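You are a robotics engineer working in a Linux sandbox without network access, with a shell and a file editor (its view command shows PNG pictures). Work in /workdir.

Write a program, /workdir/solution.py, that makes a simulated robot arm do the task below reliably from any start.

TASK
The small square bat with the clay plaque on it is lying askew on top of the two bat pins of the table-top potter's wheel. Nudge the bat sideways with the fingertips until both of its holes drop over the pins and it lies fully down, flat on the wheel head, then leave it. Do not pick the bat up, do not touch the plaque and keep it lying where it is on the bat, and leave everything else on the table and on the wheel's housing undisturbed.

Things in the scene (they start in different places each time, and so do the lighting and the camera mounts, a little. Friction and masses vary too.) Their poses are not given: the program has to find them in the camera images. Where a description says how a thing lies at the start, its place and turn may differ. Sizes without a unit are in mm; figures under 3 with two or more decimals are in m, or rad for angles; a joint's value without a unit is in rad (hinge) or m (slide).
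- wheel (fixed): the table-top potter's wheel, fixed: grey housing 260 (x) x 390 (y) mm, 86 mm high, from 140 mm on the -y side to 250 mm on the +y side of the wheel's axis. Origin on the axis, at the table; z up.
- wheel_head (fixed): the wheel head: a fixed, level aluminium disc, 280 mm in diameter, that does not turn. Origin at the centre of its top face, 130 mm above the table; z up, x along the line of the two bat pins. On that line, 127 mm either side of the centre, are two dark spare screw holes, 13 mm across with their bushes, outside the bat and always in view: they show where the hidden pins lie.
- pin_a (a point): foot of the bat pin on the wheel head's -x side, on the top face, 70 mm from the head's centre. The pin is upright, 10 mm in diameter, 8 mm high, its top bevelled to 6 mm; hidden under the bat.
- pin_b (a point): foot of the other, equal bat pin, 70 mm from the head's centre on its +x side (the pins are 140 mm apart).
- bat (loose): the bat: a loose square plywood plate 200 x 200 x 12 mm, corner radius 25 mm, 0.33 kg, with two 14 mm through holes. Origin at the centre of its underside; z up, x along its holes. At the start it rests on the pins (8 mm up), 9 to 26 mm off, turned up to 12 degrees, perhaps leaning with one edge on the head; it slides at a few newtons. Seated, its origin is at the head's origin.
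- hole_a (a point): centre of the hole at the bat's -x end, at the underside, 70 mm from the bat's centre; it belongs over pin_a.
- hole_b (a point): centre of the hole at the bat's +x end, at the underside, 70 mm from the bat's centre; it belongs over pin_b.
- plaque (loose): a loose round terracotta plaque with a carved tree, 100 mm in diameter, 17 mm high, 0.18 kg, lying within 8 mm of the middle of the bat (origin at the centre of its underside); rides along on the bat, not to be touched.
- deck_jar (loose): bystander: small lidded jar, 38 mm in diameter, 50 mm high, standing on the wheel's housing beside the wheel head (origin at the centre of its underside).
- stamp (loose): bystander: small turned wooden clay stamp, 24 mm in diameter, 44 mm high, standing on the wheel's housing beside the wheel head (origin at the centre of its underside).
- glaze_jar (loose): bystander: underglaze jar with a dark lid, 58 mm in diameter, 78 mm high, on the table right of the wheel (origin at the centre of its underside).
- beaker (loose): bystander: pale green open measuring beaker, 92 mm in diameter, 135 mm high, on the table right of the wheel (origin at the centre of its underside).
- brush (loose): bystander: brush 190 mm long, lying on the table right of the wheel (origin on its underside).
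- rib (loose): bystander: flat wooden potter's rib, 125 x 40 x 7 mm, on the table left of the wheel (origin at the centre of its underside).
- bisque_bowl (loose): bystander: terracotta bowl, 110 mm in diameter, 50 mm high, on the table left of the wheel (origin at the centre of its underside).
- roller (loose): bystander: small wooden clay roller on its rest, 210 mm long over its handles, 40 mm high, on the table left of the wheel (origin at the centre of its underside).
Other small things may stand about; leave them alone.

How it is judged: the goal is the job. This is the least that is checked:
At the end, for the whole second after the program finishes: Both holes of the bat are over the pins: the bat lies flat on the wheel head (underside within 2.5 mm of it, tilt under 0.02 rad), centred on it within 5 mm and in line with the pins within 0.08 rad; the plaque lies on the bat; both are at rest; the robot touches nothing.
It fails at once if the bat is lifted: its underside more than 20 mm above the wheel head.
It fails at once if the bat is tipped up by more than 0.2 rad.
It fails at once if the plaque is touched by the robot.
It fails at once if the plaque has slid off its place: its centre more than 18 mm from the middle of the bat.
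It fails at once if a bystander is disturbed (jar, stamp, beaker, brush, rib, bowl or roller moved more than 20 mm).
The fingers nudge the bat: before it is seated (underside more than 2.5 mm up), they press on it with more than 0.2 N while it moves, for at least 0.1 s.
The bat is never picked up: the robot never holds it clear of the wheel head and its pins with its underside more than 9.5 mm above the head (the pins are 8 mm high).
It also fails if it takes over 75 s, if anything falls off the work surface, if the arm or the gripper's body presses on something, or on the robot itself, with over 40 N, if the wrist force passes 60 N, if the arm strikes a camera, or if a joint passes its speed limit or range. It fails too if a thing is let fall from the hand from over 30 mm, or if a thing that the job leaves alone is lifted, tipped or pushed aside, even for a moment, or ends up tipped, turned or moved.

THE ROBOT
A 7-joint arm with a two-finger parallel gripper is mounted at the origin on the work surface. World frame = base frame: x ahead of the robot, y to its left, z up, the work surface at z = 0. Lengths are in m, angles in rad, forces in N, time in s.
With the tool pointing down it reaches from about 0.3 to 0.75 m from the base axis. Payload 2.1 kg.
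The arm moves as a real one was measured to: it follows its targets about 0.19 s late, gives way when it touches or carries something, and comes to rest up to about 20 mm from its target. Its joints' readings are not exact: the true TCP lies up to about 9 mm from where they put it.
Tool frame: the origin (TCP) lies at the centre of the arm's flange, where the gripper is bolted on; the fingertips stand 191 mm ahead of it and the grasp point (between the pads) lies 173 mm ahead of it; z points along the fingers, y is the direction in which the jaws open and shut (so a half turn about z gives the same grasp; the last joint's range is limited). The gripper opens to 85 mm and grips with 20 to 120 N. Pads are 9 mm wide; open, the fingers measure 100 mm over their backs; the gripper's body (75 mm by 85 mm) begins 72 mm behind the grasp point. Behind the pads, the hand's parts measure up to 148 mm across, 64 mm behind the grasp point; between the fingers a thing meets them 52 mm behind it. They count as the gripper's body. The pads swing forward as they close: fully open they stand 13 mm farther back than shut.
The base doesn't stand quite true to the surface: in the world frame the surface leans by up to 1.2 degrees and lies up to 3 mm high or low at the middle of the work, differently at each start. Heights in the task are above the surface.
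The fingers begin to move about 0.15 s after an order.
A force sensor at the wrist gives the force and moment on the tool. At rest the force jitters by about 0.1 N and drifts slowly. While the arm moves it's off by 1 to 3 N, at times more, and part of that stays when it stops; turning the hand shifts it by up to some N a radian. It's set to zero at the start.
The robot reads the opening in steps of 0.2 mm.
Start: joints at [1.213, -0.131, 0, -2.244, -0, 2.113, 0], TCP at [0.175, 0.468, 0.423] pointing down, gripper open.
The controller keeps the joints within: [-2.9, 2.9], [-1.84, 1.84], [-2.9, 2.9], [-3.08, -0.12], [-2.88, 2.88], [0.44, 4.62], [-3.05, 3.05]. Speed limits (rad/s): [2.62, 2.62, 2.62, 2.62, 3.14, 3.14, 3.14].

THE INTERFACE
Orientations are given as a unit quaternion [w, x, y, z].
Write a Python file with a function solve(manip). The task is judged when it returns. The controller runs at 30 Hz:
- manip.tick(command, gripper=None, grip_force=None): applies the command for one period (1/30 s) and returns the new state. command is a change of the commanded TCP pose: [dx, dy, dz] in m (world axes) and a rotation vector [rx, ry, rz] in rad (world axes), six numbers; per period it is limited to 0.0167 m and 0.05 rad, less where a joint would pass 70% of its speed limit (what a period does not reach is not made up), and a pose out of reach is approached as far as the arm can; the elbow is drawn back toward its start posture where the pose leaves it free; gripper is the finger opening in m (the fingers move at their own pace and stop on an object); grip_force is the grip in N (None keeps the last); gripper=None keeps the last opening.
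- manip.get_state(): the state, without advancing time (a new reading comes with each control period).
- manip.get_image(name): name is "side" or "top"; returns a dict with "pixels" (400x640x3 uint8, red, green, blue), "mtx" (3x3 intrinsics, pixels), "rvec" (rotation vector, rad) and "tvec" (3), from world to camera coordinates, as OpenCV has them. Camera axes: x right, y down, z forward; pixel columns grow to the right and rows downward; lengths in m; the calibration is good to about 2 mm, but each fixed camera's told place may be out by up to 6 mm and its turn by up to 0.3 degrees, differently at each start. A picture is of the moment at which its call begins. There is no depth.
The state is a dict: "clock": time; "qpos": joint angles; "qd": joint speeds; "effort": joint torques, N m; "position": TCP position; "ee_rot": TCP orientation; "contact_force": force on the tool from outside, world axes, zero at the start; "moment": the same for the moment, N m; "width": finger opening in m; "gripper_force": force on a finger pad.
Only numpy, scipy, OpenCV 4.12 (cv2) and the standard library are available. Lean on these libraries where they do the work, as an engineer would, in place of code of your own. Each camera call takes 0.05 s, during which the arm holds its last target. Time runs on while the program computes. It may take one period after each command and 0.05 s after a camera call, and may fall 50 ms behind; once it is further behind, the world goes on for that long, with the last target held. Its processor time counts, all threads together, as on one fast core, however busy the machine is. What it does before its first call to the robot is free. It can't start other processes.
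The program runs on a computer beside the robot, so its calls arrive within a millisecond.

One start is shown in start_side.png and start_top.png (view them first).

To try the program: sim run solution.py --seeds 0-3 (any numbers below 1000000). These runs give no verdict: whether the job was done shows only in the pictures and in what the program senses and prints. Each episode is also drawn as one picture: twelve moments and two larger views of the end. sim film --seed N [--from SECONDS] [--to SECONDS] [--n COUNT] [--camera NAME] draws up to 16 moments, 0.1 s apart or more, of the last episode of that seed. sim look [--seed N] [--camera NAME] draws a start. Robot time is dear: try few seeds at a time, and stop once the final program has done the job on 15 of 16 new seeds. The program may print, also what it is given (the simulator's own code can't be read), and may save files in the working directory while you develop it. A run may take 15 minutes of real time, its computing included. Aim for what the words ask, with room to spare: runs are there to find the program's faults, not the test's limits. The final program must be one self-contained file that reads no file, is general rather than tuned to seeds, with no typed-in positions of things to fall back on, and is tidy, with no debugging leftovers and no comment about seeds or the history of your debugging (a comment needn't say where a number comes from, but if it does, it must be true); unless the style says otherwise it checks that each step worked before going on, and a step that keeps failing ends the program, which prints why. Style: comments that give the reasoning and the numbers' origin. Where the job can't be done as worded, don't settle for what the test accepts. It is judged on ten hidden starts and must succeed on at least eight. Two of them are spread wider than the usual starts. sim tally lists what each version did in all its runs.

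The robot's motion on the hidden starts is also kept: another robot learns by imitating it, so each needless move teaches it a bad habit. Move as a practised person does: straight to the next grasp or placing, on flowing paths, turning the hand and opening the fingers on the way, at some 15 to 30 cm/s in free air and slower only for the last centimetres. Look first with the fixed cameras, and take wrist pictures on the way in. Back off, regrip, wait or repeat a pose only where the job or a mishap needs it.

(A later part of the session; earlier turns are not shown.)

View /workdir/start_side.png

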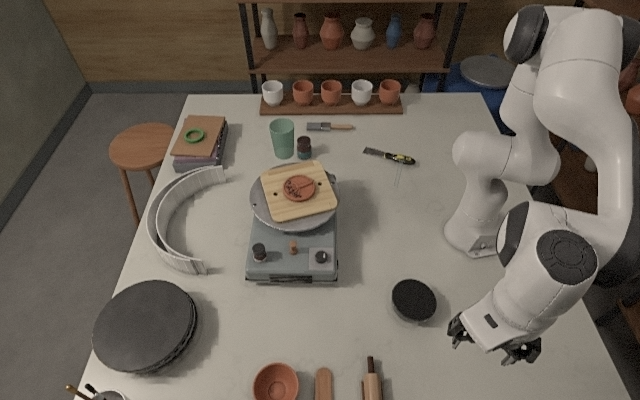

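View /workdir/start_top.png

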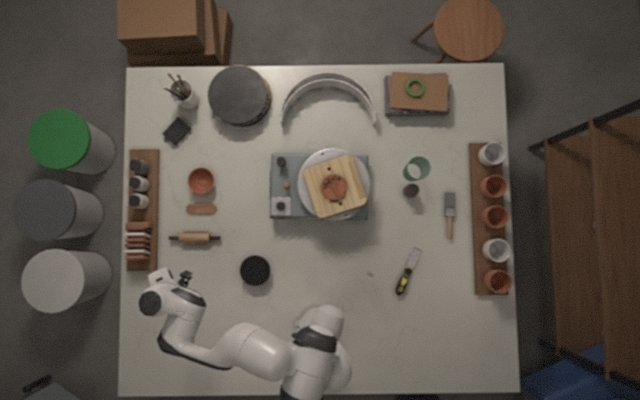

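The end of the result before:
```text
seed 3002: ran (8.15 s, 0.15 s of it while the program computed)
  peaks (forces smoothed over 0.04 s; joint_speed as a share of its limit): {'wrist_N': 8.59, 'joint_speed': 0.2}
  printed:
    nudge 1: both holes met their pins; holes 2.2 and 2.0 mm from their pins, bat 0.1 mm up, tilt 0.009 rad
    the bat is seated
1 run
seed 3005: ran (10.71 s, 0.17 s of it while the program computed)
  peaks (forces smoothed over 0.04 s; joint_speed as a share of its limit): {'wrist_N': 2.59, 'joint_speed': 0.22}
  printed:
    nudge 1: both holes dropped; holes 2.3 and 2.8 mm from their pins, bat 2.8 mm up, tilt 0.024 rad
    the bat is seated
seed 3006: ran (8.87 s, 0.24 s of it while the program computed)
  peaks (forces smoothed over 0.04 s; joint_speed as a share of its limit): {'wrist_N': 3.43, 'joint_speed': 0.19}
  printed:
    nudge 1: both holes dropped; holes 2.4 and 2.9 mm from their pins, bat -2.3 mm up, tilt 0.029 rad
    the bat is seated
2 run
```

```bash
cd /workdir && md5sum solution.py && wc -l solution.py && sim run solution.py --seeds 4000-4007 2>&1 | grep -v drawn
```

```text
e6232774ac80ef8fd1342657b5b7ef12  solution.py
912 solution.py
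seed 4000: ran (8.67 s, 0.27 s of it while the program computed)
  peaks (forces smoothed over 0.04 s; joint_speed as a share of its limit): {'wrist_N': 2.41, 'joint_speed': 0.15}
  printed:
    nudge 1: both holes dropped; holes 2.0 and 2.8 mm from their pins, bat 0.4 mm up, tilt 0.001 rad
    the bat is seated
seed 4001: ran (9.42 s, 0.19 s of it while the program computed)
  peaks (forces smoothed over 0.04 s; joint_speed as a share of its limit): {'wrist_N': 2.59, 'joint_speed': 0.21}
  printed:
    nudge 1: both holes dropped; holes 1.3 and 2.6 mm from their pins, bat -0.1 mm up, tilt 0.018 rad
    the bat is seated
seed 4002: ran (8.57 s, 0.17 s of it while the program computed)
  peaks (forces smoothed over 0.04 s; joint_speed as a share of its limit): {'wrist_N': 1.84, 'joint_speed': 0.23}
  printed:
    nudge 1: the bat can't be steered from here; holes 2.2 and 1.8 mm from their pins, bat 2.5 mm up, tilt 0.036 rad
    the bat is seated
seed 4003: ran (13.86 s, 0.16 s of it while the program computed)
  peaks (forces smoothed over 0.04 s; joint_speed as a share of its limit): {'wrist_N': 4.43, 'joint_speed': 0.35}
  printed:
    nudge 1: the bat can't be steered from here; holes 4.9 and 7.4 mm from their pins, bat 6.6 mm up, tilt 0.024 rad
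    nudge 2: both holes dropped; holes 2.2 and 2.5 mm from their pins, bat 2.5 mm up, tilt 0.011 rad
    the bat is seated
seed 4004: ran (12.97 s, 0.14 s of it while the program computed)
  peaks (forces smoothed over 0.04 s; joint_speed as a share of its limit): {'wrist_N': 1.76, 'joint_speed': 0.51}
  printed:
    nudge 1: the bat can't be steered from here; holes 0.6 and 23.9 mm from their pins, bat 4.9 mm up, tilt 0.050 rad
    nudge 2: both holes dropped; holes 0.7 and 0.2 mm from their pins, bat -0.7 mm up, tilt 0.018 rad
    the bat is seated
seed 4005: ran (14.37 s, 0.33 s of it while the program computed)
  peaks (forces smoothed over 0.04 s; joint_speed as a share of its limit): {'wrist_N': 1.9, 'joint_speed': 0.36}
  printed:
    nudge 1: the bat can't be steered from here; holes 2.1 and 0.8 mm from their pins, bat 2.9 mm up, tilt 0.009 rad
    the bat is seated
seed 4006: ran (7.98 s, 0.12 s of it while the program computed)
  peaks (forces smoothed over 0.04 s; joint_speed as a share of its limit): {'wrist_N': 6.65, 'joint_speed': 0.2}
  printed:
    nudge 1: both holes dropped; holes 1.7 and 2.0 mm from their pins, bat 0.9 mm up, tilt 0.006 rad
    the bat is seated
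seed 4007: ran (9.53 s, 0.13 s of it while the program computed)
  peaks (forces smoothed over 0.04 s; joint_speed as a share of its limit): {'wrist_N': 3.01, 'joint_speed': 0.37}
  printed:
    nudge 1: the bat can't be steered from here; holes 1.4 and 0.8 mm from their pins, bat 1.7 mm up, tilt 0.023 rad
    the bat is seated
8 run
```

```bash
cd /workdir && sim run solution.py --seeds 4008-4015 2>&1 | grep -v drawn; sim tally solution.py | tail -30; ls pics | grep -E '_40[01][0-9]'
```

```bash
cd /workdir && cat solution.py | sed -n 1,460p
```

```bash
cd /workdir && cat solution.py | sed -n 460,920p
```

```text
seed 4008: ran (8.7 s, 0.17 s of it while the program computed)
  peaks (forces smoothed over 0.04 s; joint_speed as a share of its limit): {'wrist_N': 9.75, 'joint_speed': 0.24}
  printed:
    nudge 1: both holes dropped; holes 2.1 and 1.9 mm from their pins, bat 0.7 mm up, tilt 0.005 rad
    the bat is seated
seed 4009: ran (9.95 s, 0.12 s of it while the program computed)
  peaks (forces smoothed over 0.04 s; joint_speed as a share of its limit): {'wrist_N': 1.86, 'joint_speed': 0.29}
  printed:
    nudge 1: both holes dropped; holes 1.0 and 1.1 mm from their pins, bat 1.7 mm up, tilt 0.016 rad
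    the bat is seated
seed 4010: ran (9.39 s, 0.09 s of it while the program computed)
  peaks (forces smoothed over 0.04 s; joint_speed as a share of its limit): {'wrist_N': 1.83, 'joint_speed': 0.21}
  printed:
    nudge 1: both holes dropped; holes 0.3 and 0.5 mm from their pins, bat 2.1 mm up, tilt 0.015 rad
    the bat is seated
seed 4011: ran (7.65 s, 0.15 s of it while the program computed)
  peaks (forces smoothed over 0.04 s; joint_speed as a share of its limit): {'wrist_N': 4.37, 'joint_speed': 0.25}
  printed:
    nudge 1: both holes dropped; holes 3.2 and 1.9 mm from their pins, bat 1.4 mm up, tilt 0.016 rad
    the bat is seated
seed 4012: ran (12.29 s, 0.16 s of it while the program computed)
  peaks (forces smoothed over 0.04 s; joint_speed as a share of its limit): {'wrist_N': 3.06, 'joint_speed': 0.38}
  printed:
    nudge 1: the bat can't be steered from here; holes 5.9 and 0.3 mm from their pins, bat 4.6 mm up, tilt 0.012 rad
    nudge 2: both holes dropped; holes 1.5 and 2.4 mm from their pins, bat 0.8 mm up, tilt 0.015 rad
    the bat is seated
seed 4013: ran (8.03 s, 0.13 s of it while the program computed)
  peaks (forces smoothed over 0.04 s; joint_speed as a share of its limit): {'wrist_N': 2.14, 'joint_speed': 0.31}
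  printed:
    nudge 1: both holes dropped; holes 0.8 and 1.0 mm from their pins, bat 0.5 mm up, tilt 0.006 rad
    the bat is seated
seed 4014: ran (9.07 s, 0.17 s of it while the program computed)
  peaks (forces smoothed over 0.04 s; joint_speed as a share of its limit): {'wrist_N': 3.34, 'joint_speed': 0.25}
  printed:
    nudge 1: both holes dropped; holes 1.1 and 2.6 mm from their pins, bat 0.2 mm up, tilt 0.018 rad
    the bat is seated
seed 4015: ran (10.11 s, 0.11 s of it while the program computed)
  peaks (forces smoothed over 0.04 s; joint_speed as a share of its limit): {'wrist_N': 1.81, 'joint_speed': 0.21}
  printed:
    nudge 1: both holes dropped; holes 2.7 and 3.0 mm from their pins, bat 0.1 mm up, tilt 0.017 rad
    the bat is seated
8 run
versions 1-4: 13 runs
version 5, dev/t.py: 4 runs, on seeds 1-4; peak wrist force 17 N, highest fall 1 mm, largest shift of a thing to be left alone 0 mm
version 6, dev/t.py: 6 runs, on seeds 2-7; peak wrist force 6 N, highest fall 1 mm, largest shift of a thing to be left alone 0 mm
version 7, dev/t.py: 4 runs, on seeds 107,114,120,123; peak wrist force 3 N, highest fall 1 mm, largest shift of a thing to be left alone 0 mm
version 8, dev/t.py: 1 runs, on seeds 4; peak wrist force 16 N, highest fall 1 mm, largest shift of a thing to be left alone 0 mm
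version 9, dev/t.py: 1 runs, on seeds 5; peak wrist force 2 N, highest fall 1 mm, largest shift of a thing to be left alone 0 mm
version 10, dev/t.py: 1 runs, on seeds 3; peak wrist force 7 N, highest fall 1 mm, largest shift of a thing to be left alone 0 mm
version 11, dev/t.py: 1 runs, on seeds 139; peak wrist force 4 N, highest fall 1 mm, largest shift of a thing to be left alone 0 mm
version 12, solution.py: 16 runs, on seeds 2000-2015; peak wrist force 4 N, highest fall 2 mm, largest shift of a thing to be left alone 0 mm
version 13, dev/t.py: 1 runs, on seeds 2013; peak wrist force 2 N, highest fall 1 mm, largest shift of a thing to be left alone 0 mm
version 14, solution.py: 9 runs, on seeds 2013,3000-3007; peak wrist force 12 N, highest fall 2 mm, largest shift of a thing to be left alone 0 mm
version 15, dev/t.py: 5 runs, on seeds 3001-3003,3005-3006; peak wrist force 10 N, highest fall 1 mm, largest shift of a thing to be left alone 0 mm
version 16, solution.py as it stands: 19 runs, on seeds 3002,3005-3006,4000-4015; peak wrist force 10 N, highest fall 2 mm, largest shift of a thing to be left alone 0 mm
film_73_4000.png
film_73_4001.png
film_73_4002.png
film_73_4003.png
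film_73_4004.png
film_73_4005.png
film_73_4006.png
film_73_4007.png
film_81_4008.png
film_81_4009.png
film_81_4010.png
film_81_4011.png
film_81_4012.png
film_81_4013.png
film_81_4014.png
film_81_4015.png
```

```text
"""Seat a potter's bat on its two pins by nudging its edge with the open fingertips.

1. Both fixed cameras are fitted at once to the bat's outline and to the head's rim and screw
   holes. That gives the bat's pose on the head, free of the cameras' own placing errors.
2. The two fingertips are put where the friction that resists the wanted slide acts between
   them. Pushed like that, the bat follows the hand as if it were fixed to it.
3. The push is steered by the cameras. If one hole drops first, the same push goes on to swing
   the bat round that pin. Another nudge is made only if the bat is then seen not to be down.

Units are m, rad, N and s. A pose is (x, y, z, yaw, tilt_x, tilt_y) in the parent's frame. The
head's parent is the world; the bat and the hand are described in the head's frame.
"""
import cv2
import numpy as np
from scipy.optimize import least_squares
from scipy.spatial.transform import Rotation

cv2.setNumThreads(1)

# Sizes from the task description.
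HEAD_Z, HEAD_R, SCREW_X = 0.130, 0.140, 0.127
PIN_X, PIN_H = 0.070, 0.008
BAT_HALF, BAT_T, BAT_CORNER = 0.100, 0.012, 0.025
TIP = np.array([0, 0, 0.191 - 0.013])   # between the open fingertips, in the tool frame
SPAN = (0.085 + 0.100) / 2              # from the middle of one open finger to the other's
TIP_R = 0.005                           # half a 9 mm finger, rounded up

PUSH_Z = BAT_T / 2  # as far above the head as below the top of an edge that lies on it
TRAVEL_Z = 0.070    # some 30 mm over the plaque on a bat that stands on the pins
STAND_OFF = 0.020   # gap to the bat while coming down; sideways the fingertips may be 10 mm out
MAX_NUDGES = 6      # one or two are normally enough
LAST_START = 58.0   # a nudge begun later might not end within the 75 s

UP = np.array([0.0, 0, 1])
PINS = np.array([[-PIN_X, 0], [PIN_X, 0]])
SCREWS = np.array([[-SCREW_X, 0, 0], [SCREW_X, 0, 0]])
ANGLES = np.arange(72) * np.pi / 36
CIRCLE = np.c_[np.cos(ANGLES), np.sin(ANGLES), 0 * ANGLES]

# Points on the straight parts of the bat's four top edges (blur falsifies the corners).
EDGE_ID = np.repeat(np.arange(4), 13)
EDGE_OUT = CIRCLE[::18][EDGE_ID]
EDGE_TOP = (BAT_HALF * EDGE_OUT + BAT_T * UP
            + np.tile(np.linspace(-0.066, 0.066, 13), 4)[:, None] * np.cross(UP, EDGE_OUT))
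# The bat with its corners cut off, for what it hides.
BAT_HULL = np.array([[sx * x * BAT_HALF, sy * y * BAT_HALF, z] for x, y in ((1, 0.85), (0.85, 1))
                     for sx in (-1, 1) for sy in (-1, 1) for z in (0, BAT_T)])

# Rim of the dark cap on top of the wrist, in the tool frame with the last joint at zero. Its
# shape was fitted to pictures, and its place trimmed to agree with touches of the fingertips.
CAP = np.c_[0.0018 + 0.0333 * np.cos(ANGLES), 0.0025 + 0.0337 * np.sin(ANGLES),
            -0.1812 + 0.0079 * np.cos(ANGLES) + 0.0009 * np.cos(2 * ANGLES)][::2]


class Failure(Exception):
    """The job cannot be carried on; the message says why."""


# ---------------------------------------------------------------- geometry

def unit(v):
    return v / np.maximum(np.linalg.norm(v, axis=-1, keepdims=True), 1e-12)


def left(v):
    """Plane vectors turned a quarter turn anticlockwise."""
    return v[..., ::-1] * [-1, 1]


def moment(arm, force):
    return np.sum(left(arm) * force, axis=-1)


def spin(v, angle):
    return v * np.cos(angle) + left(v) * np.sin(angle)


def turn(yaw, tilt_x=0.0, tilt_y=0.0):
    """A turn about z, followed by a small tilt about the parent frame's x and y."""
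    c, s = np.cos(yaw), np.sin(yaw)
    tilt = cv2.Rodrigues(np.array([tilt_x, tilt_y, 0.0]))[0]
    return tilt @ np.array([[c, -s, 0], [s, c, 0], [0, 0, 1]])


def place(pose, points):
    """A body's points in its parent's frame."""
    return points @ turn(*pose[3:]).T + pose[:3]


def holes(bat):
    """Where the bat's two holes are on the head, seen from above."""
    return spin(PINS, bat[3]) + bat[:2]


def misses(bat):
    """How far each hole is from its pin."""
    return np.linalg.norm(holes(bat) - PINS, axis=1)


def heights(bat):
    """Height of the bat's underside over the foot of each pin."""
    normal = turn(*bat[3:])[:, 2]
    return bat[2] - (PINS - bat[:2]) @ normal[:2] / normal[2]


def nearest_edge(bat, points):
    """The nearest points of the bat's outline, seen from above, and its outward normals."""
    local = spin(points - bat[:2], -bat[3])
    core = np.clip(local, BAT_CORNER - BAT_HALF, BAT_HALF - BAT_CORNER)
    out = unit(local - core)
    return spin(core + BAT_CORNER * out, bat[3]) + bat[:2], spin(out, bat[3])


def fingertips(hand):
    """Both fingertips of a hand pose (x, y, z, yaw, lean), seen from above."""
    return hand[:2] + spin(np.array([[0, -SPAN / 2], [0, SPAN / 2]]), hand[3])


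def joints(q):
    """A point on each joint's axis, and the axis, from this type of arm's link lengths."""
    offsets = (0, 0, 0, 0.0825, -0.0825, 0, 0.088)
    twists = np.array([0, -1, 1, 1, -1, 1, 1]) * np.pi / 2
    lengths = (0.333, 0, 0.316, 0, 0.384, 0, 0)
    point, frame, points, axes = np.zeros(3), np.eye(3), [], []
    for offset, twist, length, angle in zip(offsets, twists, lengths, q):
        point = point + offset * frame[:, 0]
        frame = frame @ turn(angle, twist)
        point = point + length * frame[:, 2]
        points.append(point)
        axes.append(frame[:, 2])
    return np.array(points), np.array(axes)


def tool_rotation(state):
    return Rotation.from_quat(state["ee_rot"], scalar_first=True)


# ---------------------------------------------------------------- pictures

def sample(image, uv):
    uv = uv.astype(np.float32)
    return cv2.remap(image, uv[..., 0], uv[..., 1], cv2.INTER_CUBIC,
                     borderMode=cv2.BORDER_REPLICATE)


def peaks(rows):
    """Each row's maximum: its place from the middle, and its height (0 if at an end)."""
    k = np.clip(rows.argmax(1), 1, rows.shape[1] - 2)
    a, b, c = (rows[np.arange(len(rows)), k + d] for d in (-1, 0, 1))
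    vertex = np.clip(0.5 * (a - c) / np.minimum(a - 2 * b + c, -1e-6), -1, 1)
    return k + vertex - (rows.shape[1] - 1) / 2, b * ((b >= a) & (b >= c))


def arm_rods(state):
    """Rods (end, end, radius) that generously enclose the forearm and the hand."""
    q = state["qpos"]
    elbow = joints(q)[0][3]
    tool = tool_rotation(state).as_matrix()
    wrist = tool @ turn(-q[6])   # the link before the last joint

    def at(frame, *point):
        return state["position"] + frame @ point

    rods = [(at(tool, 0, 0, -0.17), at(tool, 0, 0, -0.02), 0.060),
            (at(tool, 0, 0, 0), at(tool, 0, 0, 0.08), 0.048),
            (at(tool, 0, 0, -0.03), at(tool, 0.05, 0.05, -0.03), 0.045),
            (at(wrist, -0.088, 0, -0.107), at(wrist, -0.088, -0.08, -0.107), 0.068),
            (at(wrist, -0.088, -0.08, -0.107), elbow, 0.068),
            (at(wrist, -0.088, 0, -0.107), elbow, 0.068)]
    for s in (-1, 1):
        rods += [(at(tool, 0, s * 0.046, 0.172), at(tool, 0, s * 0.055, 0.13), 0.014),
                 (at(tool, 0, s * 0.055, 0.12), at(tool, 0, s * 0.04, 0.07), 0.028)]
    return rods


class Camera:
    """A fixed camera and its latest picture."""

    def __init__(self, manip, name):
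        self.manip, self.name = manip, name
        shots = [manip.get_image(name) for _ in range(2)]   # averaged, against pixel noise
        self.R = cv2.Rodrigues(np.asarray(shots[0]["rvec"], float))[0]
        self.K = np.asarray(shots[0]["mtx"], float)
        self.told = -self.R.T @ np.ravel(shots[0]["tvec"])
        self.centre = self.told.copy()   # corrected by the survey
        self.load(np.mean([shot["pixels"] for shot in shots], axis=0))

    def load(self, pixels):
        self.rgb = pixels.astype(np.float32)
        self.grey = cv2.cvtColor(self.rgb, cv2.COLOR_RGB2GRAY)
        # Wood is yellow; head, housing, table and robot are near grey, lit or shaded.
        self.yellow = cv2.transform(self.rgb, np.array([[0.5, 0.5, -1.0]]))

    def shoot(self):
        self.load(self.manip.get_image(self.name)["pixels"])

    def project(self, points):
        q = (points - self.centre) @ (self.K @ self.R).T
        return q[..., :2] / q[..., 2:]

    def frames(self, points, margin):
        uv = self.project(points)
        return np.all((uv > margin) & (uv < np.array(self.grey.shape[::-1]) - margin))

    def plan_view(self, image, middle, half, step):
        """An image laid out on the level plane through middle, and its cells' places."""
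        ticks = np.arange(-round(half / step), round(half / step) + 1) * step
        x, y = np.meshgrid(ticks, ticks)
        cells = np.dstack([x, y, 0 * x]) + middle
        return sample(image, self.project(cells)), cells

    def cover(self, points):
        """Mask of the convex body with these corners."""
        mask = np.zeros_like(self.grey)
        return cv2.fillConvexPoly(mask, cv2.convexHull(np.int32(self.project(points).round())), 1)

    def behind(self, rods, points):
        """Which points are hidden by the rods, or within 3 pixels of colour blur of that."""
        uv, hidden = self.project(points), np.zeros(len(points), bool)
        for a, b, radius in rods:
            balls = np.linspace(a, b, 10)
            size = radius * self.K[0, 0] / np.maximum((balls - self.centre) @ self.R[2], 0.05)
            distance = np.linalg.norm(uv[:, None] - self.project(balls), axis=2)
            hidden |= np.any(distance < size + 3, axis=1)
        return hidden

    def find_edges(self, points, outward, reach, wood):
        """The strongest step within reach pixels of each point of a level outline.

        Looks for a fall in yellow if wood, else for any step in brightness. Returns the
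        steps' pixels, the outline's normals in the picture, and the steps' slopes.
        """
        uv = self.project(points)
        along = unit(self.project(points + 1e-3 * np.cross(UP, outward)) - uv)
        normal = left(along)
        # Colour is blurred more than brightness, and a side face draws its step out further.
        # Smoothing over the whole step finds its middle, not some ripple on it.
        blur = 1.5 if wood else 0.5   # pixels
        pad = round(5 * blur) + 1     # half pixels
        ticks = np.arange(-2 * reach - pad, 2 * reach + pad + 0.1) / 2
        line = uv[:, None] + ticks[:, None] * normal[:, None]
        image = self.yellow if wood else self.grey
        profile = sum(sample(image, line + d * along[:, None]) for d in (-1, 0, 1)) / 3
        slope = np.gradient(profile, 0.5, axis=1)
        slope = cv2.GaussianBlur(slope, (2 * pad + 1, 1), 2 * blur)[:, pad:-pad]
        offset, strength = peaks(-slope if wood else abs(slope))
        return uv + 0.5 * offset[:, None] * normal, normal, strength

    def dark_spots(self, middle, half, step):
        """Plan view of how much each place looks like a small dark hole.

        That is the lesser curvature of log brightness, which is near zero on lines and edges.
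        """
        view, cells = self.plan_view(self.grey, middle, half, step)
        view = cv2.GaussianBlur(np.log(np.maximum(view, 5)), (0, 0), 0.003 / step)
        xx, xy, yy = (cv2.Sobel(view, -1, i, 2 - i) / 4 * (0.005 / step) ** 2 for i in (2, 1, 0))
        return (xx + yy) / 2 - np.hypot((xx - yy) / 2, xy), cells

    def find_spot(self, near, reach):
        """Pixel and score of the best dark hole within reach of a world point."""
        score, cells = self.dark_spots(near, reach + 0.008, 0.0005)
        distance = np.linalg.norm(cells - near, axis=2)
        k = np.unravel_index(np.where(distance < reach, score, -1).argmax(), score.shape)
        return self.project(cells[k]), score[k] * (distance[k] < reach - 0.0007)

    def find_disc(self, rim):
        """Pixel shift that lays a rim of world points on a dark disc, and the contrast there."""
        uv = self.project(rim)
        normal = left(unit(np.roll(uv, 1, 0) - np.roll(uv, -1, 0)))
        normal *= np.sign(np.sum(normal * (uv - uv.mean(0))))
        shift = np.zeros(2)
        for reach in (12, 1):
            ticks = np.linspace(-reach, reach, 25)
            shifts = shift + np.dstack(np.meshgrid(ticks, ticks)).reshape(-1, 1, 2)
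            contrast = np.mean(sample(self.grey, uv + shifts + normal)
                               - sample(self.grey, uv + shifts - normal), axis=1)
            shift = shifts[contrast.argmax(), 0]
        return shift, contrast.max()


# ---------------------------------------------------------------- the scene

def find_bat(top):
    """Rough world pose of the bat: the yellow 200 mm square with a red middle."""
    step = 0.004
    middle = np.array([0.5, 0, HEAD_Z + PIN_H + BAT_T])   # the view spans the arm's reach
    yellow, cells = top.plan_view(top.yellow, middle, 0.48, step)
    rgb = top.plan_view(top.rgb, middle, 0.48, step)[0]
    red = cv2.blur(rgb[..., 0] - rgb[..., 1], (15, 15))
    bat, least = None, 0.04
    for level in range(8, 60, 3):   # the lighting decides at which level the outline lies
        mask = (yellow > level).astype(np.uint8)
        for blob in cv2.findContours(mask, cv2.RETR_LIST, cv2.CHAIN_APPROX_SIMPLE)[0]:
            centre, size, angle = cv2.minAreaRect(blob)
            sides = np.r_[size, np.sqrt(cv2.contourArea(blob))] * step
            misfit = abs(sides - 2 * BAT_HALF).sum()
            u, v = np.round(centre).astype(int)
            if misfit < least and red[v, u] > 1.2 * red[v, u - round(0.076 / step)]:
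                bat, least = np.r_[cells[v, u] - BAT_T * UP, np.radians(angle), 0, 0], misfit
    if bat is None:
        raise Failure("the bat is not to be seen in the top picture")
    # Of the square's two axes, x is the one with the holes.
    dark = [top.find_spot(place(bat, PIN_X * d + BAT_T * UP), 0.008)[1] for d in CIRCLE[::18]]
    if dark[1] + dark[3] > dark[0] + dark[2]:
        bat[3] += np.pi / 2
    return bat


def find_head(cams, bat):
    """Rough world pose of the head, by a vote of its rim and screw holes in both pictures.

    The search goes 44 mm and 0.4 rad from the bat's world pose, well past the stated offsets.
    """
    step, half = 0.002, 0.19
    middle, c, n = bat[:3] - PIN_H * UP, round(half / step), round(0.044 / step)

    def window(image, offset):
        j, i = c + np.round(offset[:2] / step).astype(int)
        return image[i - n:i + n + 1, j - n:j + n + 1]

    rim, spots = 0, 0
    for cam in cams:
        view, cells = cam.plan_view(cam.grey, middle, half, step)
        free = sample(cam.cover(place(bat, BAT_HULL)), cam.project(cells)) < 0.5
        spots += np.clip(cam.dark_spots(middle, half, step)[0], 0, 0.3) * free
        view = cv2.GaussianBlur(np.log(np.maximum(view, 5)), (0, 0), 1.0)
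        free = cv2.erode(free.astype(np.uint8), np.ones((5, 5)))
        slope = np.dstack(np.gradient(view)[::-1]) * free[..., None]
        for out in CIRCLE[:, :2]:
            g = window(slope, HEAD_R * out)
            # Capped, so that a faint whole rim outvotes a few strong edges.
            rim += np.clip((abs(g @ out) - abs(g @ left(out))) / 0.03, 0, 1) / len(CIRCLE)
    spots = cv2.dilate(spots, np.ones((3, 3)))
    yaws = bat[3] + np.arange(-0.4, 0.4, 0.01)
    votes = np.array([rim + 1.2 * sum(window(spots, s) for s in SCREWS @ turn(yaw).T)
                      for yaw in yaws])
    k, i, j = np.unravel_index(votes.argmax(), votes.shape)
    return np.r_[cells[c + i - n, c + j - n], yaws[k], 0, 0]


def fit(misfits, start, prior, spread):
    """Least squares on misfits (in standard deviations, outliers softened) and a prior."""
    def residual(x):
        r = misfits(x)
        return np.r_[r / (1 + (r / 2) ** 2) ** 0.25, (x - prior) / spread]

    # The start is close and the problem all but linear, so a few steps are enough.
    return start + least_squares(lambda d: residual(start + d), np.zeros(len(start)), max_nfev=5).x


class Scene:
    """The head's pose in the world and the bat's on the head, as the cameras see them."""

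    def __init__(self, manip):
        self.top, self.side = self.cams = Camera(manip, "top"), Camera(manip, "side")
        # Until the head is found its frame is the world's, and only the bat is fitted.
        self.head, self.bat = np.zeros(6), find_bat(self.top)
        # A side face is darker than the top, so where one shows, the yellow seems to end part
        # of the way down it. That share of the thickness is fitted for each edge.
        self.depth = np.full(4, 0.7)
        self.slope = {}   # each camera's usual steepness of the bat's outline
        for reach in (7, 3):
            self.survey(reach, with_head=False)
        bat, self.head = self.bat, find_head(self.cams, self.bat)
        back = turn(-self.head[3])
        self.bat = np.r_[back @ (bat[:3] - self.head[:3]), bat[3] - self.head[3],
                         back[:2, :2] @ bat[4:]]
        self.survey(3, with_head=True)
        if not self.survey(3, with_head=True):
            raise Failure("the head's screw holes are not to be seen, so the pins can't be placed")

    def bat_points(self, points):
        return place(self.head, place(self.bat, points))

    def head_points(self, points):
        return place(self.head, points)

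    def see_outline(self, cam, reach):
        """Find the bat's outline in a picture.

        Returns a function giving the model's present points, then what find_edges gives.
        """
        outward = EDGE_OUT @ turn(self.head[3] + self.bat[3]).T
        shows = np.sum(outward * (cam.centre - self.bat_points(EDGE_TOP)), axis=1) > 0

        def model():
            return self.bat_points(EDGE_TOP - np.outer(shows * self.depth[EDGE_ID] * BAT_T, UP))

        return model, *cam.find_edges(model(), outward, reach, wood=True)

    @staticmethod
    def misfits(sights):
        """Weighted pixel distances of (camera, model, pixels, normals, weights) sightings."""
        return np.concatenate([np.sum((cam.project(model()) - uv) * normal, axis=1) * weight
                               for cam, model, uv, normal, weight in sights])

    def survey(self, reach, with_head):
        """Fit head, bat and camera places to the first pictures; True if a screw hole shows."""
        sights, screw_seen = [], False
        for cam in self.cams:
            model, uv, normal, slope = self.see_outline(cam, reach)
            self.slope[cam] = np.median(slope)
            # Weights are 1 / error in pixels: 0.4 on the outline, 1 on the glinting rim.
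            sights.append((cam, model, uv, normal, (slope > 0.5 * self.slope[cam]) / 0.4))
            if not with_head:
                continue
            cover = cam.cover(self.bat_points(BAT_HULL))
            rim = self.head_points(HEAD_R * CIRCLE)
            uv, normal, slope = cam.find_edges(rim, CIRCLE @ turn(self.head[3]).T, 1.5, wood=False)
            free = sample(cv2.dilate(cover, np.ones((5, 5))), uv[None])[0] < 0.5
            sights.append((cam, lambda: self.head_points(HEAD_R * CIRCLE), uv, normal,
                           1.0 * (free & (slope > 2.5))))
            for screw in SCREWS:
                uv, score = cam.find_spot(self.head_points(screw), 0.008)
                if score > 0.08 and sample(cover, uv[None, None])[0, 0] < 0.1:
                    screw_seen = True
                    # From the side, a glint on the bush shifts the dark spot up the picture.
                    error = np.array([0.2, 0.2 if cam is self.top else 0.8])
                    sights.append((cam, lambda screw=screw: self.head_points(screw), uv,
                                   np.eye(2), 1 / error))

        def misfits(x):
            self.head, self.bat, top, side, self.depth = np.split(x, [6, 12, 15, 18])
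            self.top.centre, self.side.centre = self.top.told + top, self.side.told + side
            resting = (heights(self.bat) - PIN_H) / 0.0004 if with_head else []
            return np.r_[self.misfits(sights), resting]

        # Spreads follow the stated errors of table and cameras; 9 leaves a value free. A shift
        # of a camera also stands in for its slight turn.
        if with_head:
            prior = [0, 0, HEAD_Z, 0, 0, 0, 0, 0, PIN_H, 0, 0, 0]
            spread = [9, 9, 0.003, 9, 0.01, 0.01, 9, 9, 0.003, 9, 0.08, 0.03]
        else:
            prior = [0] * 6 + [0, 0, HEAD_Z + PIN_H, 0, 0, 0]
            spread = [1e-5] * 6 + [9, 9, 0.003, 9, 0.06, 0.06]
        start = np.r_[self.head, self.bat, self.top.centre - self.top.told,
                      self.side.centre - self.side.told, self.depth]
        misfits(fit(misfits, start, np.r_[prior, [0] * 6, [0.7] * 4],
                    np.r_[spread, 0.005, 0.005, 0.003, [0.004] * 3, [0.15] * 4]))
        return screw_seen

    def track(self, state):
        """Refit the bat to new pictures, around the arm; False if too little of it shows."""
        for cam in self.cams:
            cam.shoot()
        before, rods = self.bat, arm_rods(state)
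        free = {cam: ~cam.behind(rods, self.bat_points(EDGE_TOP)) for cam in self.cams}
        for reach in (5, 2.5):   # rocking over moves an edge by 16 mm, some 3 pixels
            sights = []
            for cam in self.cams:
                model, uv, normal, slope = self.see_outline(cam, reach)
                good = free[cam] & (slope > 0.4 * self.slope[cam])
                sights.append((cam, model, uv, normal, good / 0.4))
            if sum(np.count_nonzero(sight[-1]) for sight in sights) < 15:
                self.bat = before
                return False
            # Away from its hole, a pin holds the bat up; that fixes the depth in a single view.
            give = np.where(misses(self.bat) > 0.007, 0.0007, 0.01)

            def misfits(bat):
```

```text
            def misfits(bat):
                self.bat = bat
                return np.r_[self.misfits(sights), (heights(bat) - PIN_H) / give]

            self.bat = fit(misfits, self.bat, before, np.array([0.005] * 3 + [0.05, 0.1, 0.05]))
        return True

    def caught(self):
        """For each hole, whether it has dropped over its pin.

        A hole drops within 4 mm of its pin (7 mm in radius, less the 3 mm of the pin's top).
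        The bat there then sinks from 8 mm to 1.4 mm, where that end meets the head.
        """
        return (misses(self.bat) < 0.005) & (heights(self.bat) < 0.0055)

    def seated(self):
        """Whether the bat is fully down, rather than at rest in one of its other ways.

        With one end on its pin it tilts 0.047 rad along the pins; on both pins it is 8 mm up
        and leans some 0.07 rad across them. The limits lie about halfway to those, since with
        an edge hidden by the arm a flat bat can read 3 mm and 0.02 rad.
        """
        z, _, across, along = self.bat[2:]
        return self.caught().all() and z < 0.0045 and abs(along) < 0.025 and abs(across) < 0.04


# ---------------------------------------------------------------- where and how to push

GRIP_MU = 0.6       # a cautious figure for a pad on plywood
GOOD_LEVER = 0.035  # about a pin: a quarter of the other pin's, so at most four times its drag


def placings(bat):
    """Pairs of places, all round the bat, where both open fingertips touch its edge."""
    angles = np.arange(720) * np.pi / 360
    edge, out = nearest_edge(bat, bat[:2] + HEAD_R * np.c_[np.cos(angles), np.sin(angles)])
    ring = edge + TIP_R * out
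    first, ahead = ring[::6], ring[(np.arange(0, 720, 6)[:, None] + np.arange(180)) % 720]
    match = abs(np.linalg.norm(ahead - first[:, None], axis=2) - SPAN).argmin(1)
    return np.stack([first, ahead[np.arange(len(first)), match]], axis=1)


def levers(bat, tips, hole):
    """For each placing, the better fingertip's lever for squaring the bat about a hole."""
    edge, out = nearest_edge(bat, tips)
    arm = edge - holes(bat)[hole]
    pressing = np.sign(bat[3]) * moment(arm, out)
    return np.max(pressing + 0.4 * GRIP_MU * abs(moment(arm, left(out))), axis=-1)


def margins(bat, tips, pivots, shifts, swings):
    """How firmly each placing (rows) can carry the bat through each move (columns).

    A move shifts a pivot point and swings the bat about it. Friction at the bat's supports
    (the pins, and the edge it leans on) sets the force and moment needed. The margin is the
    sine of the angle by which that lies inside what the fingertips can give without slipping
    or pulling; it is negative outside.
    """
    leaning = abs(bat[1]) / (BAT_HALF + abs(bat[1]))
    supports = np.r_[PINS, [bat[:2] + [0, np.sign(bat[1]) * BAT_HALF]]]
    loads = np.r_[(1 - leaning) * (1 + bat[0] / PINS[:, 0]) / 2, leaning]
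    slides = shifts[:, None] + swings[:, None, None] * left(supports - pivots[:, None])
    drag = loads[:, None] * unit(slides)
    need = unit(np.c_[drag.sum(1), moment(supports - bat[:2], drag).sum(1) / BAT_HALF])

    edge, out = nearest_edge(bat, tips)
    pushes = np.concatenate([s * GRIP_MU * left(out) - out for s in (-1, 1)], axis=1)
    rays = np.dstack([pushes, moment(np.tile(edge, (1, 2, 1)) - bat[:2], pushes) / BAT_HALF])
    i, j = np.nonzero(1 - np.eye(4))
    faces = unit(np.cross(rays[:, i], rays[:, j]))
    bounding = (faces @ rays.transpose(0, 2, 1)).min(2) > -1e-6
    return np.where(bounding[..., None], faces @ need.T, 1).min(1)


def best_moves(bat, tips, caught):
    """The best move for each placing: its merit (above 0 is sound), pivot, shift and swing."""
    yaw, count = bat[3], len(tips)
    if caught.any():
        hole = np.where(caught, heights(bat), np.inf).argmin()
        merit = (levers(bat, tips, hole) - 0.024) / 0.3   # scaled to the range of the margins
        return (merit, np.tile(holes(bat)[hole], (count, 1)), np.zeros((count, 2)),
                np.full(count, -yaw))
    # Bring either hole to its pin, leaving none, some or all of the turn for afterwards.
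    extra = np.copysign([0.015, 0.03, 0.06], yaw)
    rest = np.tile(np.r_[np.linspace(0, yaw, 9), yaw + extra, -extra], 2)
    hole = np.repeat([0, 1], len(rest) // 2)
    pivots, swings = holes(bat)[hole], rest - yaw
    shifts = PINS[hole] - pivots
    margin = margins(bat, tips, pivots, shifts, swings)
    lever = np.stack([levers(bat, tips, k) for k in (0, 1)], axis=1)[:, hole]
    # Up to 0.012 rad left over is under 2 mm at the other hole, which then drops as well.
    needs_another = (abs(rest) > 0.012) & ((lever < GOOD_LEVER) | (rest * yaw < 0))
    # Once the margin is safe, more of it counts for less than finishing in one push.
    merit = np.minimum(margin, 0.12) + 0.15 * margin - 0.15 * needs_another - 0.4 * abs(rest)
    k = merit.argmax(1)
    return merit.max(1), pivots[k], shifts[k], swings[k]


def carried(points, pivot, shift, swing):
    """Where points fixed to the bat end up after a move."""
    return pivot + shift + spin(points - pivot, swing)


def choose_contact(scene, arm):
    """The hand pose at which the next nudge meets the bat, and the way in to it.

    The way in is a change of pose that takes the fingertips a unit of length nearer the edge.
    """
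    bat = scene.bat
    tips = placings(bat)
    middles, normals = tips.mean(1), nearest_edge(bat, tips)[1]
    merit, *moves = best_moves(bat, tips, scene.caught())
    # The fingertips may land a placing further along. Astride a corner that would also bring
    # one in long before the other. Beyond the head's rim stand the bystanders.
    merit = (np.roll(merit, 1) + merit + np.roll(merit, -1)) / 3
    merit -= 0.15 * (1 - np.sum(normals[:, 0] * normals[:, 1], axis=1))
    merit -= 3 * np.maximum(np.linalg.norm(tips, axis=2).max(1) - HEAD_R, 0)
    merit -= 0.05 * np.linalg.norm(middles - arm.pose[:2], axis=1)   # of equals, the nearer
    k = merit.argmax()

    # Come in along the stroke, but within 0.5 rad of square to an edge, and straight at a corner.
    inward = -unit(normals[k].sum(0))
    stroke = carried(middles[k], *(part[k] for part in moves)) - middles[k]
    slant = np.clip(np.arctan2(moment(inward, stroke), inward @ stroke), -0.5, 0.5)
    inward = spin(inward, slant * (normals[k, 0] @ normals[k, 1]))
    inward /= np.min(-normals[k] @ inward)

    point = np.r_[middles[k], PUSH_Z]
    world = scene.head_points(point)
    bearing = np.arctan2(world[1], world[0]) - scene.head[3]
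    # Half a turn gives the same fingertips. Turn little, and keep the last joint well inside
    # its 3.05 rad; with the tool pointing down that joint stands at bearing less yaw.
    across = left(tips[k, 1] - tips[k, 0])
    yaws = np.arctan2(across[1], across[0]) + np.pi * np.arange(-4, 5)
    last_joint = abs(bearing - yaws)
    yaw = yaws[np.argmin(abs(yaws - arm.pose[3]) + 0.8 * last_joint + 10 * (last_joint > 2.6))]
    # Near either end of the arm's reach, lean the hand about the line of its fingertips, which
    # keeps them level and draws the wrist (0.285 m above them) back into easy range.
    reach = np.hypot(*world[:2])
    facing = np.cos(bearing - yaw)
    lean = (np.clip(reach, 0.35, 0.72) - reach) / 0.285 * facing / max(facing ** 2, 0.5)
    lean = np.clip(lean, -0.35, 0.35)
    point[:2] -= BAT_T * abs(lean) * inward   # leaning fingers meet the edge above their tips
    return np.r_[point, yaw, lean], np.r_[inward, 0, 0, 0]


# ---------------------------------------------------------------- the arm

class Arm:
    """Holds the point between the fingertips to a wanted pose (x, y, z, yaw, lean) on the head.

    The arm trails its target on springs, and joint friction leaves it some 6 mm short: too much
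    for a 12 mm edge. So the target is set ahead by what damping and friction will take, and a
    gentle PI loop removes the rest. With the arm's delay, much higher gains make it swing.
    """

    # A model that matches the arm's joint torques over a logged move: springs and dampers on
    # the joints and on the flange's pose, the joints' friction (N m), and a command's delay.
    JOINT_SPRING = np.diag([40.0, 30, 50, 25, 35, 25, 10])
    JOINT_DAMPER = np.diag([4.0, 6, 5, 5, 3, 2, 1])
    TOOL_SPRING = np.diag([400.0, 400, 400, 15, 15, 15])
    TOOL_DAMPER = np.diag([37.0, 37, 37, 2, 2, 2])
    FRICTION = np.array([1.0, 1.15, 0.75, 0.9, 0.8, 0.45, 0.52])
    DELAY = 0.115
    # Tuned on that model: the PI gains, and the rate (1/s) at which an error is driven out.
    GAIN, INTEGRAL, RETURN = 0.5, 1.5, 1.5

    def __init__(self, manip, scene):
        self.manip, self.scene = manip, scene
        self.state = manip.get_state()
        self.target = self.state["position"].copy(), tool_rotation(self.state)
        self.offset = np.zeros(3)    # true place of the hand less the joints' account of it
        self.sighted = np.zeros(3)   # the latest measure of that; offset eases over to it
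        self.integral = np.zeros(6)
        self.pose, self.velocity = np.r_[self.tip(), -scene.head[3], 0], np.zeros(5)
        self.pose[3] = self.yaw()
        self.is_sighted = False
        self.clock = self.state["clock"]

    def tip(self):
        """The measured point between the fingertips, in the head's frame."""
        world = self.state["position"] + self.offset + tool_rotation(self.state).apply(TIP)
        return (world - self.scene.head[:3]) @ turn(*self.scene.head[3:])

    def yaw(self):
        """The measured yaw on the head, within half a turn of the wanted one."""
        x_axis = tool_rotation(self.state).apply([1, 0, 0])
        yaw = np.arctan2(x_axis[1], x_axis[0]) - self.scene.head[3]
        return yaw + 2 * np.pi * round((self.pose[3] - yaw) / (2 * np.pi))

    def measured(self):
        return np.r_[self.tip(), self.yaw(), self.pose[4]]

    def force(self):
        return np.array(self.state["contact_force"])

    def elapsed(self):
        """Time since the last step began."""
        return max(self.manip.get_state()["clock"] - self.clock, 0.0)

    def in_world(self, pose):
        """The fingertips' place and the tool's rotation, as the joints should report them."""
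        return (self.scene.head_points(pose[:3]) - self.offset,
                Rotation.from_euler("xyz", [np.pi, pose[4], pose[3] + self.scene.head[3]]))

    def lead(self, velocity):
        """How far ahead (shift and turn) the target must be to drive the tips at a velocity."""
        origins, axes = joints(self.state["qpos"])
        flange, tip = (np.c_[np.cross(axes, point - origins), axes].T for point in (
            self.state["position"], self.state["position"] + tool_rotation(self.state).apply(TIP)))
        speeds = np.linalg.pinv(tip) @ velocity
        spring = self.JOINT_SPRING + flange.T @ self.TOOL_SPRING @ flange
        damper = self.JOINT_DAMPER + flange.T @ self.TOOL_DAMPER @ flange
        # Friction is made up only in part, and fades out near rest, lest the joints chatter.
        friction = 0.8 * self.FRICTION * np.tanh(speeds / 0.02)
        return tip @ np.linalg.solve(spring, damper @ speeds + friction)

    def step(self, pose, ahead, velocity):
        """One period of following: pose is wanted now; ahead and velocity after the delay."""
        dt = min(self.elapsed(), 0.15)
        state = self.state = self.manip.get_state()
        self.pose, self.velocity, self.clock = pose, velocity, state["clock"]
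        self.offset += (self.sighted - self.offset) * min(dt / 0.15, 1)
        tip, rotation = self.in_world(pose)
        tool = tool_rotation(state)
        error = np.r_[tip - state["position"] - tool.apply(TIP),
                      (rotation * tool.inv()).as_rotvec()]
        bound = np.repeat([0.004, 0.02], 3)   # so that a fast move doesn't wind it up
        self.integral += self.INTEGRAL * dt * np.clip(error, -bound, bound)
        self.integral = np.clip(self.integral, -6 * bound, 6 * bound)
        tip, rotation = self.in_world(ahead)
        motion = np.r_[turn(*self.scene.head[3:]) @ velocity[:3],
                       velocity[3] * UP - velocity[4] * rotation.apply([0, 1, 0])]
        fix = self.lead(motion + self.RETURN * error) + self.GAIN * error + self.integral
        rotation = Rotation.from_rotvec(fix[3:]) * rotation
        shift = tip + fix[:3] - rotation.apply(TIP) - self.target[0]
        twist = (rotation * self.target[1].inv()).as_rotvec()
        # Stay within a period's limits, or the controller's target would part from this one.
        share = 1 / max(1, np.linalg.norm(shift) / 0.016, np.linalg.norm(twist) / 0.048)
        self.target = (self.target[0] + share * shift,
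                       Rotation.from_rotvec(share * twist) * self.target[1])
        self.state = self.manip.tick(share * np.r_[shift, twist])

    def glide(self, goal, speed):
        """One period of easing toward a goal that may change, at a speed of the fingertips."""
        dt = min(self.elapsed(), 0.15)
        pose = self.pose + self.velocity * dt
        way = goal - pose
        length = max(np.linalg.norm(way[:2]), abs(way[3]) * SPAN / 2, 1e-6)
        wanted = way * min(speed / length, 5)
        wanted[2] = 2.5 * way[2]
        velocity = self.velocity + 0.4 * (wanted - self.velocity)
        velocity[2] = wanted[2]   # so that the height never overshoots
        self.step(pose, pose + self.DELAY * velocity, velocity)

    def follow(self, path):
        """Run along a path, yielding the time after each period."""
        start = self.manip.get_state()["clock"]
        while (t := self.manip.get_state()["clock"] - start) < path.duration:
            ahead = path(t + self.DELAY)
            self.step(path(t), ahead, (path(t + self.DELAY + 0.03) - ahead) / 0.03)
            yield t

    def cap(self):
        """Rim of the wrist's cap in the world, by the joints' account."""
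        wrist = tool_rotation(self.state).as_matrix() @ turn(-self.state["qpos"][6])
        return self.state["position"] + CAP @ wrist.T

    def sight(self):
        """Measure the hand's offset from one picture of the cap per camera, a period apart.

        The pale fingertips hardly show, but the dark cap, on the same axis, does. Yields after
        each picture, so that the arm can keep moving.
        """
        rows, shifts, contrasts = [], [], []
        for cam in self.scene.cams:
            rim = self.cap()
            cam.shoot()
            shift, contrast = cam.find_disc(rim)
            middle = rim.mean(0)
            rows.append((cam.project(middle + 0.005 * np.eye(3)) - cam.project(middle)).T / 0.005)
            shifts.append(shift)
            contrasts.append(contrast)
            yield True
        offset, misfit = np.linalg.lstsq(np.vstack(rows), np.concatenate(shifts))[:2]
        # Accept a clear disc on which both views agree, within the stated errors added up.
        if min(contrasts) > 12 and misfit[0] < 4 and np.linalg.norm(offset) < 0.022:
            self.sighted, self.is_sighted = offset, True


class Path:
    """Eased moves through poses; each begins before the last has ended, rounding the corner."""

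    def __init__(self, start, legs):
        """legs: (pose, mean speed, overlap in s with the leg before)."""
        self.start, self.legs, self.duration = start, [], Arm.DELAY
        for pose, speed, overlap in legs:
            change = pose - start
            # Turning at a mean of 0.9 rad/s peaks just under the 1.5 rad/s that a period allows.
            span = max(np.linalg.norm(change[:3]) / speed, abs(change[3:]).max() / 0.9, 0.45)
            begin = self.duration - overlap
            self.legs.append((begin, span, change))
            start, self.duration = pose, begin + span

    def __call__(self, t):
        pose = self.start.copy()
        for begin, span, change in self.legs:
            u = np.clip((t - begin) / span, 0, 1)
            pose += u * u * (3 - 2 * u) * change
        return pose


# ---------------------------------------------------------------- the job

# Mishaps for which the next nudge is placed differently.
TOO_LOW = "stopped short of the bat"
TOO_HIGH = "passed over the bat"
LANDED = "landed on the bat"


def raised(pose, z):
    return np.r_[pose[:2], z, pose[3:]]


def approach(arm, scene, beside):
    """Fly over and come down beside the bat; False if the fingers land on top of it."""
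    # A mean of 0.2 m/s peaks at 0.3 m/s.
    path = Path(arm.pose, [(raised(beside, TRAVEL_Z), 0.2, 0), (beside, 0.065, 0.35)])
    descent = path.legs[1][0]
    sighting, rest = iter(()), arm.force()
    for t in arm.follow(path):
        if not next(sighting, False) and not arm.is_sighted:
            # Sight the hand late, where its error is what it will be at the bat: just before
            # it comes down, or before the cap leaves a picture.
            cap = arm.cap() + scene.head_points(path(t + 0.4)[:3]) - scene.head_points(arm.pose[:3])
            near = np.linalg.norm(arm.pose[:2]) < 0.25
            leaving = near and not all(cam.frames(cap, 14) for cam in scene.cams)
            if t < descent + 0.5 and (leaving or t > descent - 0.25):
                sighting = arm.sight()
        height = arm.tip()[2]
        if height > 0.04:
            rest = arm.force()
        elif (arm.force() - rest)[2] > 5:   # above the 3 N by which a moving arm misreads
            if height > 0.008:
                return False
            # That was the head itself: the surest measure of the height there is.
            arm.sighted[2] -= height
            arm.offset[2] -= height
            arm.pose, arm.velocity = raised(arm.pose, 0.002), np.zeros(5)
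            break
        if t > path.duration - 0.1:   # run on into the push without a halt
            break
    return True


def push(arm, scene, contact, inward):
    """Close in on the bat and steer it onto the pins; returns why the push ended."""
    rest, load, began = arm.force(), np.zeros(3), arm.clock
    # Until the bat is seen to stir, keep going in: the fingertips' place is not known well.
    goal, speed = contact + STAND_OFF * inward, 0.035
    still, stirred, felt = None, False, np.zeros(2, bool)
    while arm.clock - began < 8:   # twice what a long push takes
        for _ in range(4):
            arm.glide(goal, speed)
            force = arm.force() - rest
            load += 0.3 * (force - load)   # smoothed, to let knocks pass
            if force[2] > 4 + 0.5 * np.hypot(*force[:2]) and goal[2] < contact[2] + 0.003:
                goal[2] += 0.001   # a fingertip grazes the head
            if np.linalg.norm(load) > 10:   # sliding takes 1 to 3 N
                return "blocked" if stirred else TOO_LOW
        hand = arm.measured()
        if not scene.track(arm.state):
            return "the bat is hidden"
        if scene.seated():
            return "both holes dropped"
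        bat = scene.bat
        # Friction at the fingertips can keep a hole from sinking past its pin's bevel. That is
        # felt as a resistance above sliding, and the bat falls as soon as it is let go.
        pressed = np.hypot(*load[:2]) > 3.5
        felt = (felt & (misses(bat) < 0.0055)) | (pressed & (misses(bat) < 0.0042))
        caught = scene.caught() | felt
        if pressed and caught.all():
            return "both holes met their pins"
        tips = fingertips(hand)
        edge, normals = nearest_edge(bat, tips)
        gap = np.min(np.sum((tips - edge) * normals, axis=1)) - TIP_R
        if gap < 0.003 - STAND_OFF:
            return TOO_HIGH   # and still short of the plaque
        if still is None:
            still = holes(bat)
        stirred = stirred or abs(holes(bat) - still).max() > 0.001

        merit, pivot, shift, swing = (part[0] for part in best_moves(bat, tips[None], caught))
        # A look comes every 0.23 s. At the end the bat moves about its 2 mm of play in that time.
        remaining = np.linalg.norm(carried(tips, pivot, shift, swing) - tips, axis=1).max()
        speed = np.clip(1.3 * remaining, 0.012 if caught.any() else 0.009, 0.022)
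        if not stirred:
            speed = max(speed, min(2 * gap, 0.035))
            continue
        # Give up on too short a lever, or on a move far outside the cautious model.
        if merit < (0.01 if caught.any() else -0.45):
            return "the bat can't be steered from here"
        if caught.any():   # aim a little past, to take up the play; the second pin will stop it
            shift, swing = -0.001 * normals.mean(0), swing + np.copysign(0.04, swing)
        # The hand makes the move that the bat has to make.
        goal = np.r_[carried(hand[:2], pivot, shift, swing), goal[2], hand[3] + swing, goal[4]]
    return "too slow"


def withdraw(arm, inward):
    """Ease off the edge first, lest the pads drag it up, then rise clear."""
    arm.pose = arm.measured()
    arm.integral[:2] = 0   # drop what it gathered while pressing on the bat
    beside = arm.pose - 0.012 * inward
    path = Path(arm.pose, [(beside, 0.04, 0), (raised(beside, TRAVEL_Z), 0.1, 0.2)])
    for _ in arm.follow(path):
        pass


def seat_bat(manip):
    scene = Scene(manip)
    arm = Arm(manip, scene)
    height, stand_off = PUSH_Z, STAND_OFF
    for count in range(1, MAX_NUDGES + 1):
        contact, inward = choose_contact(scene, arm)
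        contact[2] = height
        # The last 3 mm of the descent are left to the way in, above the deck jar's top.
        if approach(arm, scene, raised(contact - stand_off * inward, height + 0.003)):
            outcome = push(arm, scene, contact, inward)
        else:
            outcome = LANDED
        withdraw(arm, 0 * inward if outcome == LANDED else inward)
        if not scene.track(arm.state):
            raise Failure("the bat is no longer to be seen")
        off = misses(scene.bat)
        print(f"nudge {count}: {outcome}; holes {1000 * off[0]:.1f} and {1000 * off[1]:.1f} mm "
              f"from their pins, bat {1000 * scene.bat[2]:.1f} mm up, "
              f"tilt {np.hypot(*scene.bat[4:]):.3f} rad")
        if scene.seated():
            return
        if arm.clock > LAST_START:
            break
        height += {TOO_LOW: 0.003, TOO_HIGH: -0.003}.get(outcome, 0)
        stand_off += 0.008 * (outcome == LANDED)
    raise Failure(f"the bat is still not down after {count} nudges")


def solve(manip):
    try:
        seat_bat(manip)
        print("the bat is seated")
    except Failure as failure:
        print(f"stopped: {failure}")
```

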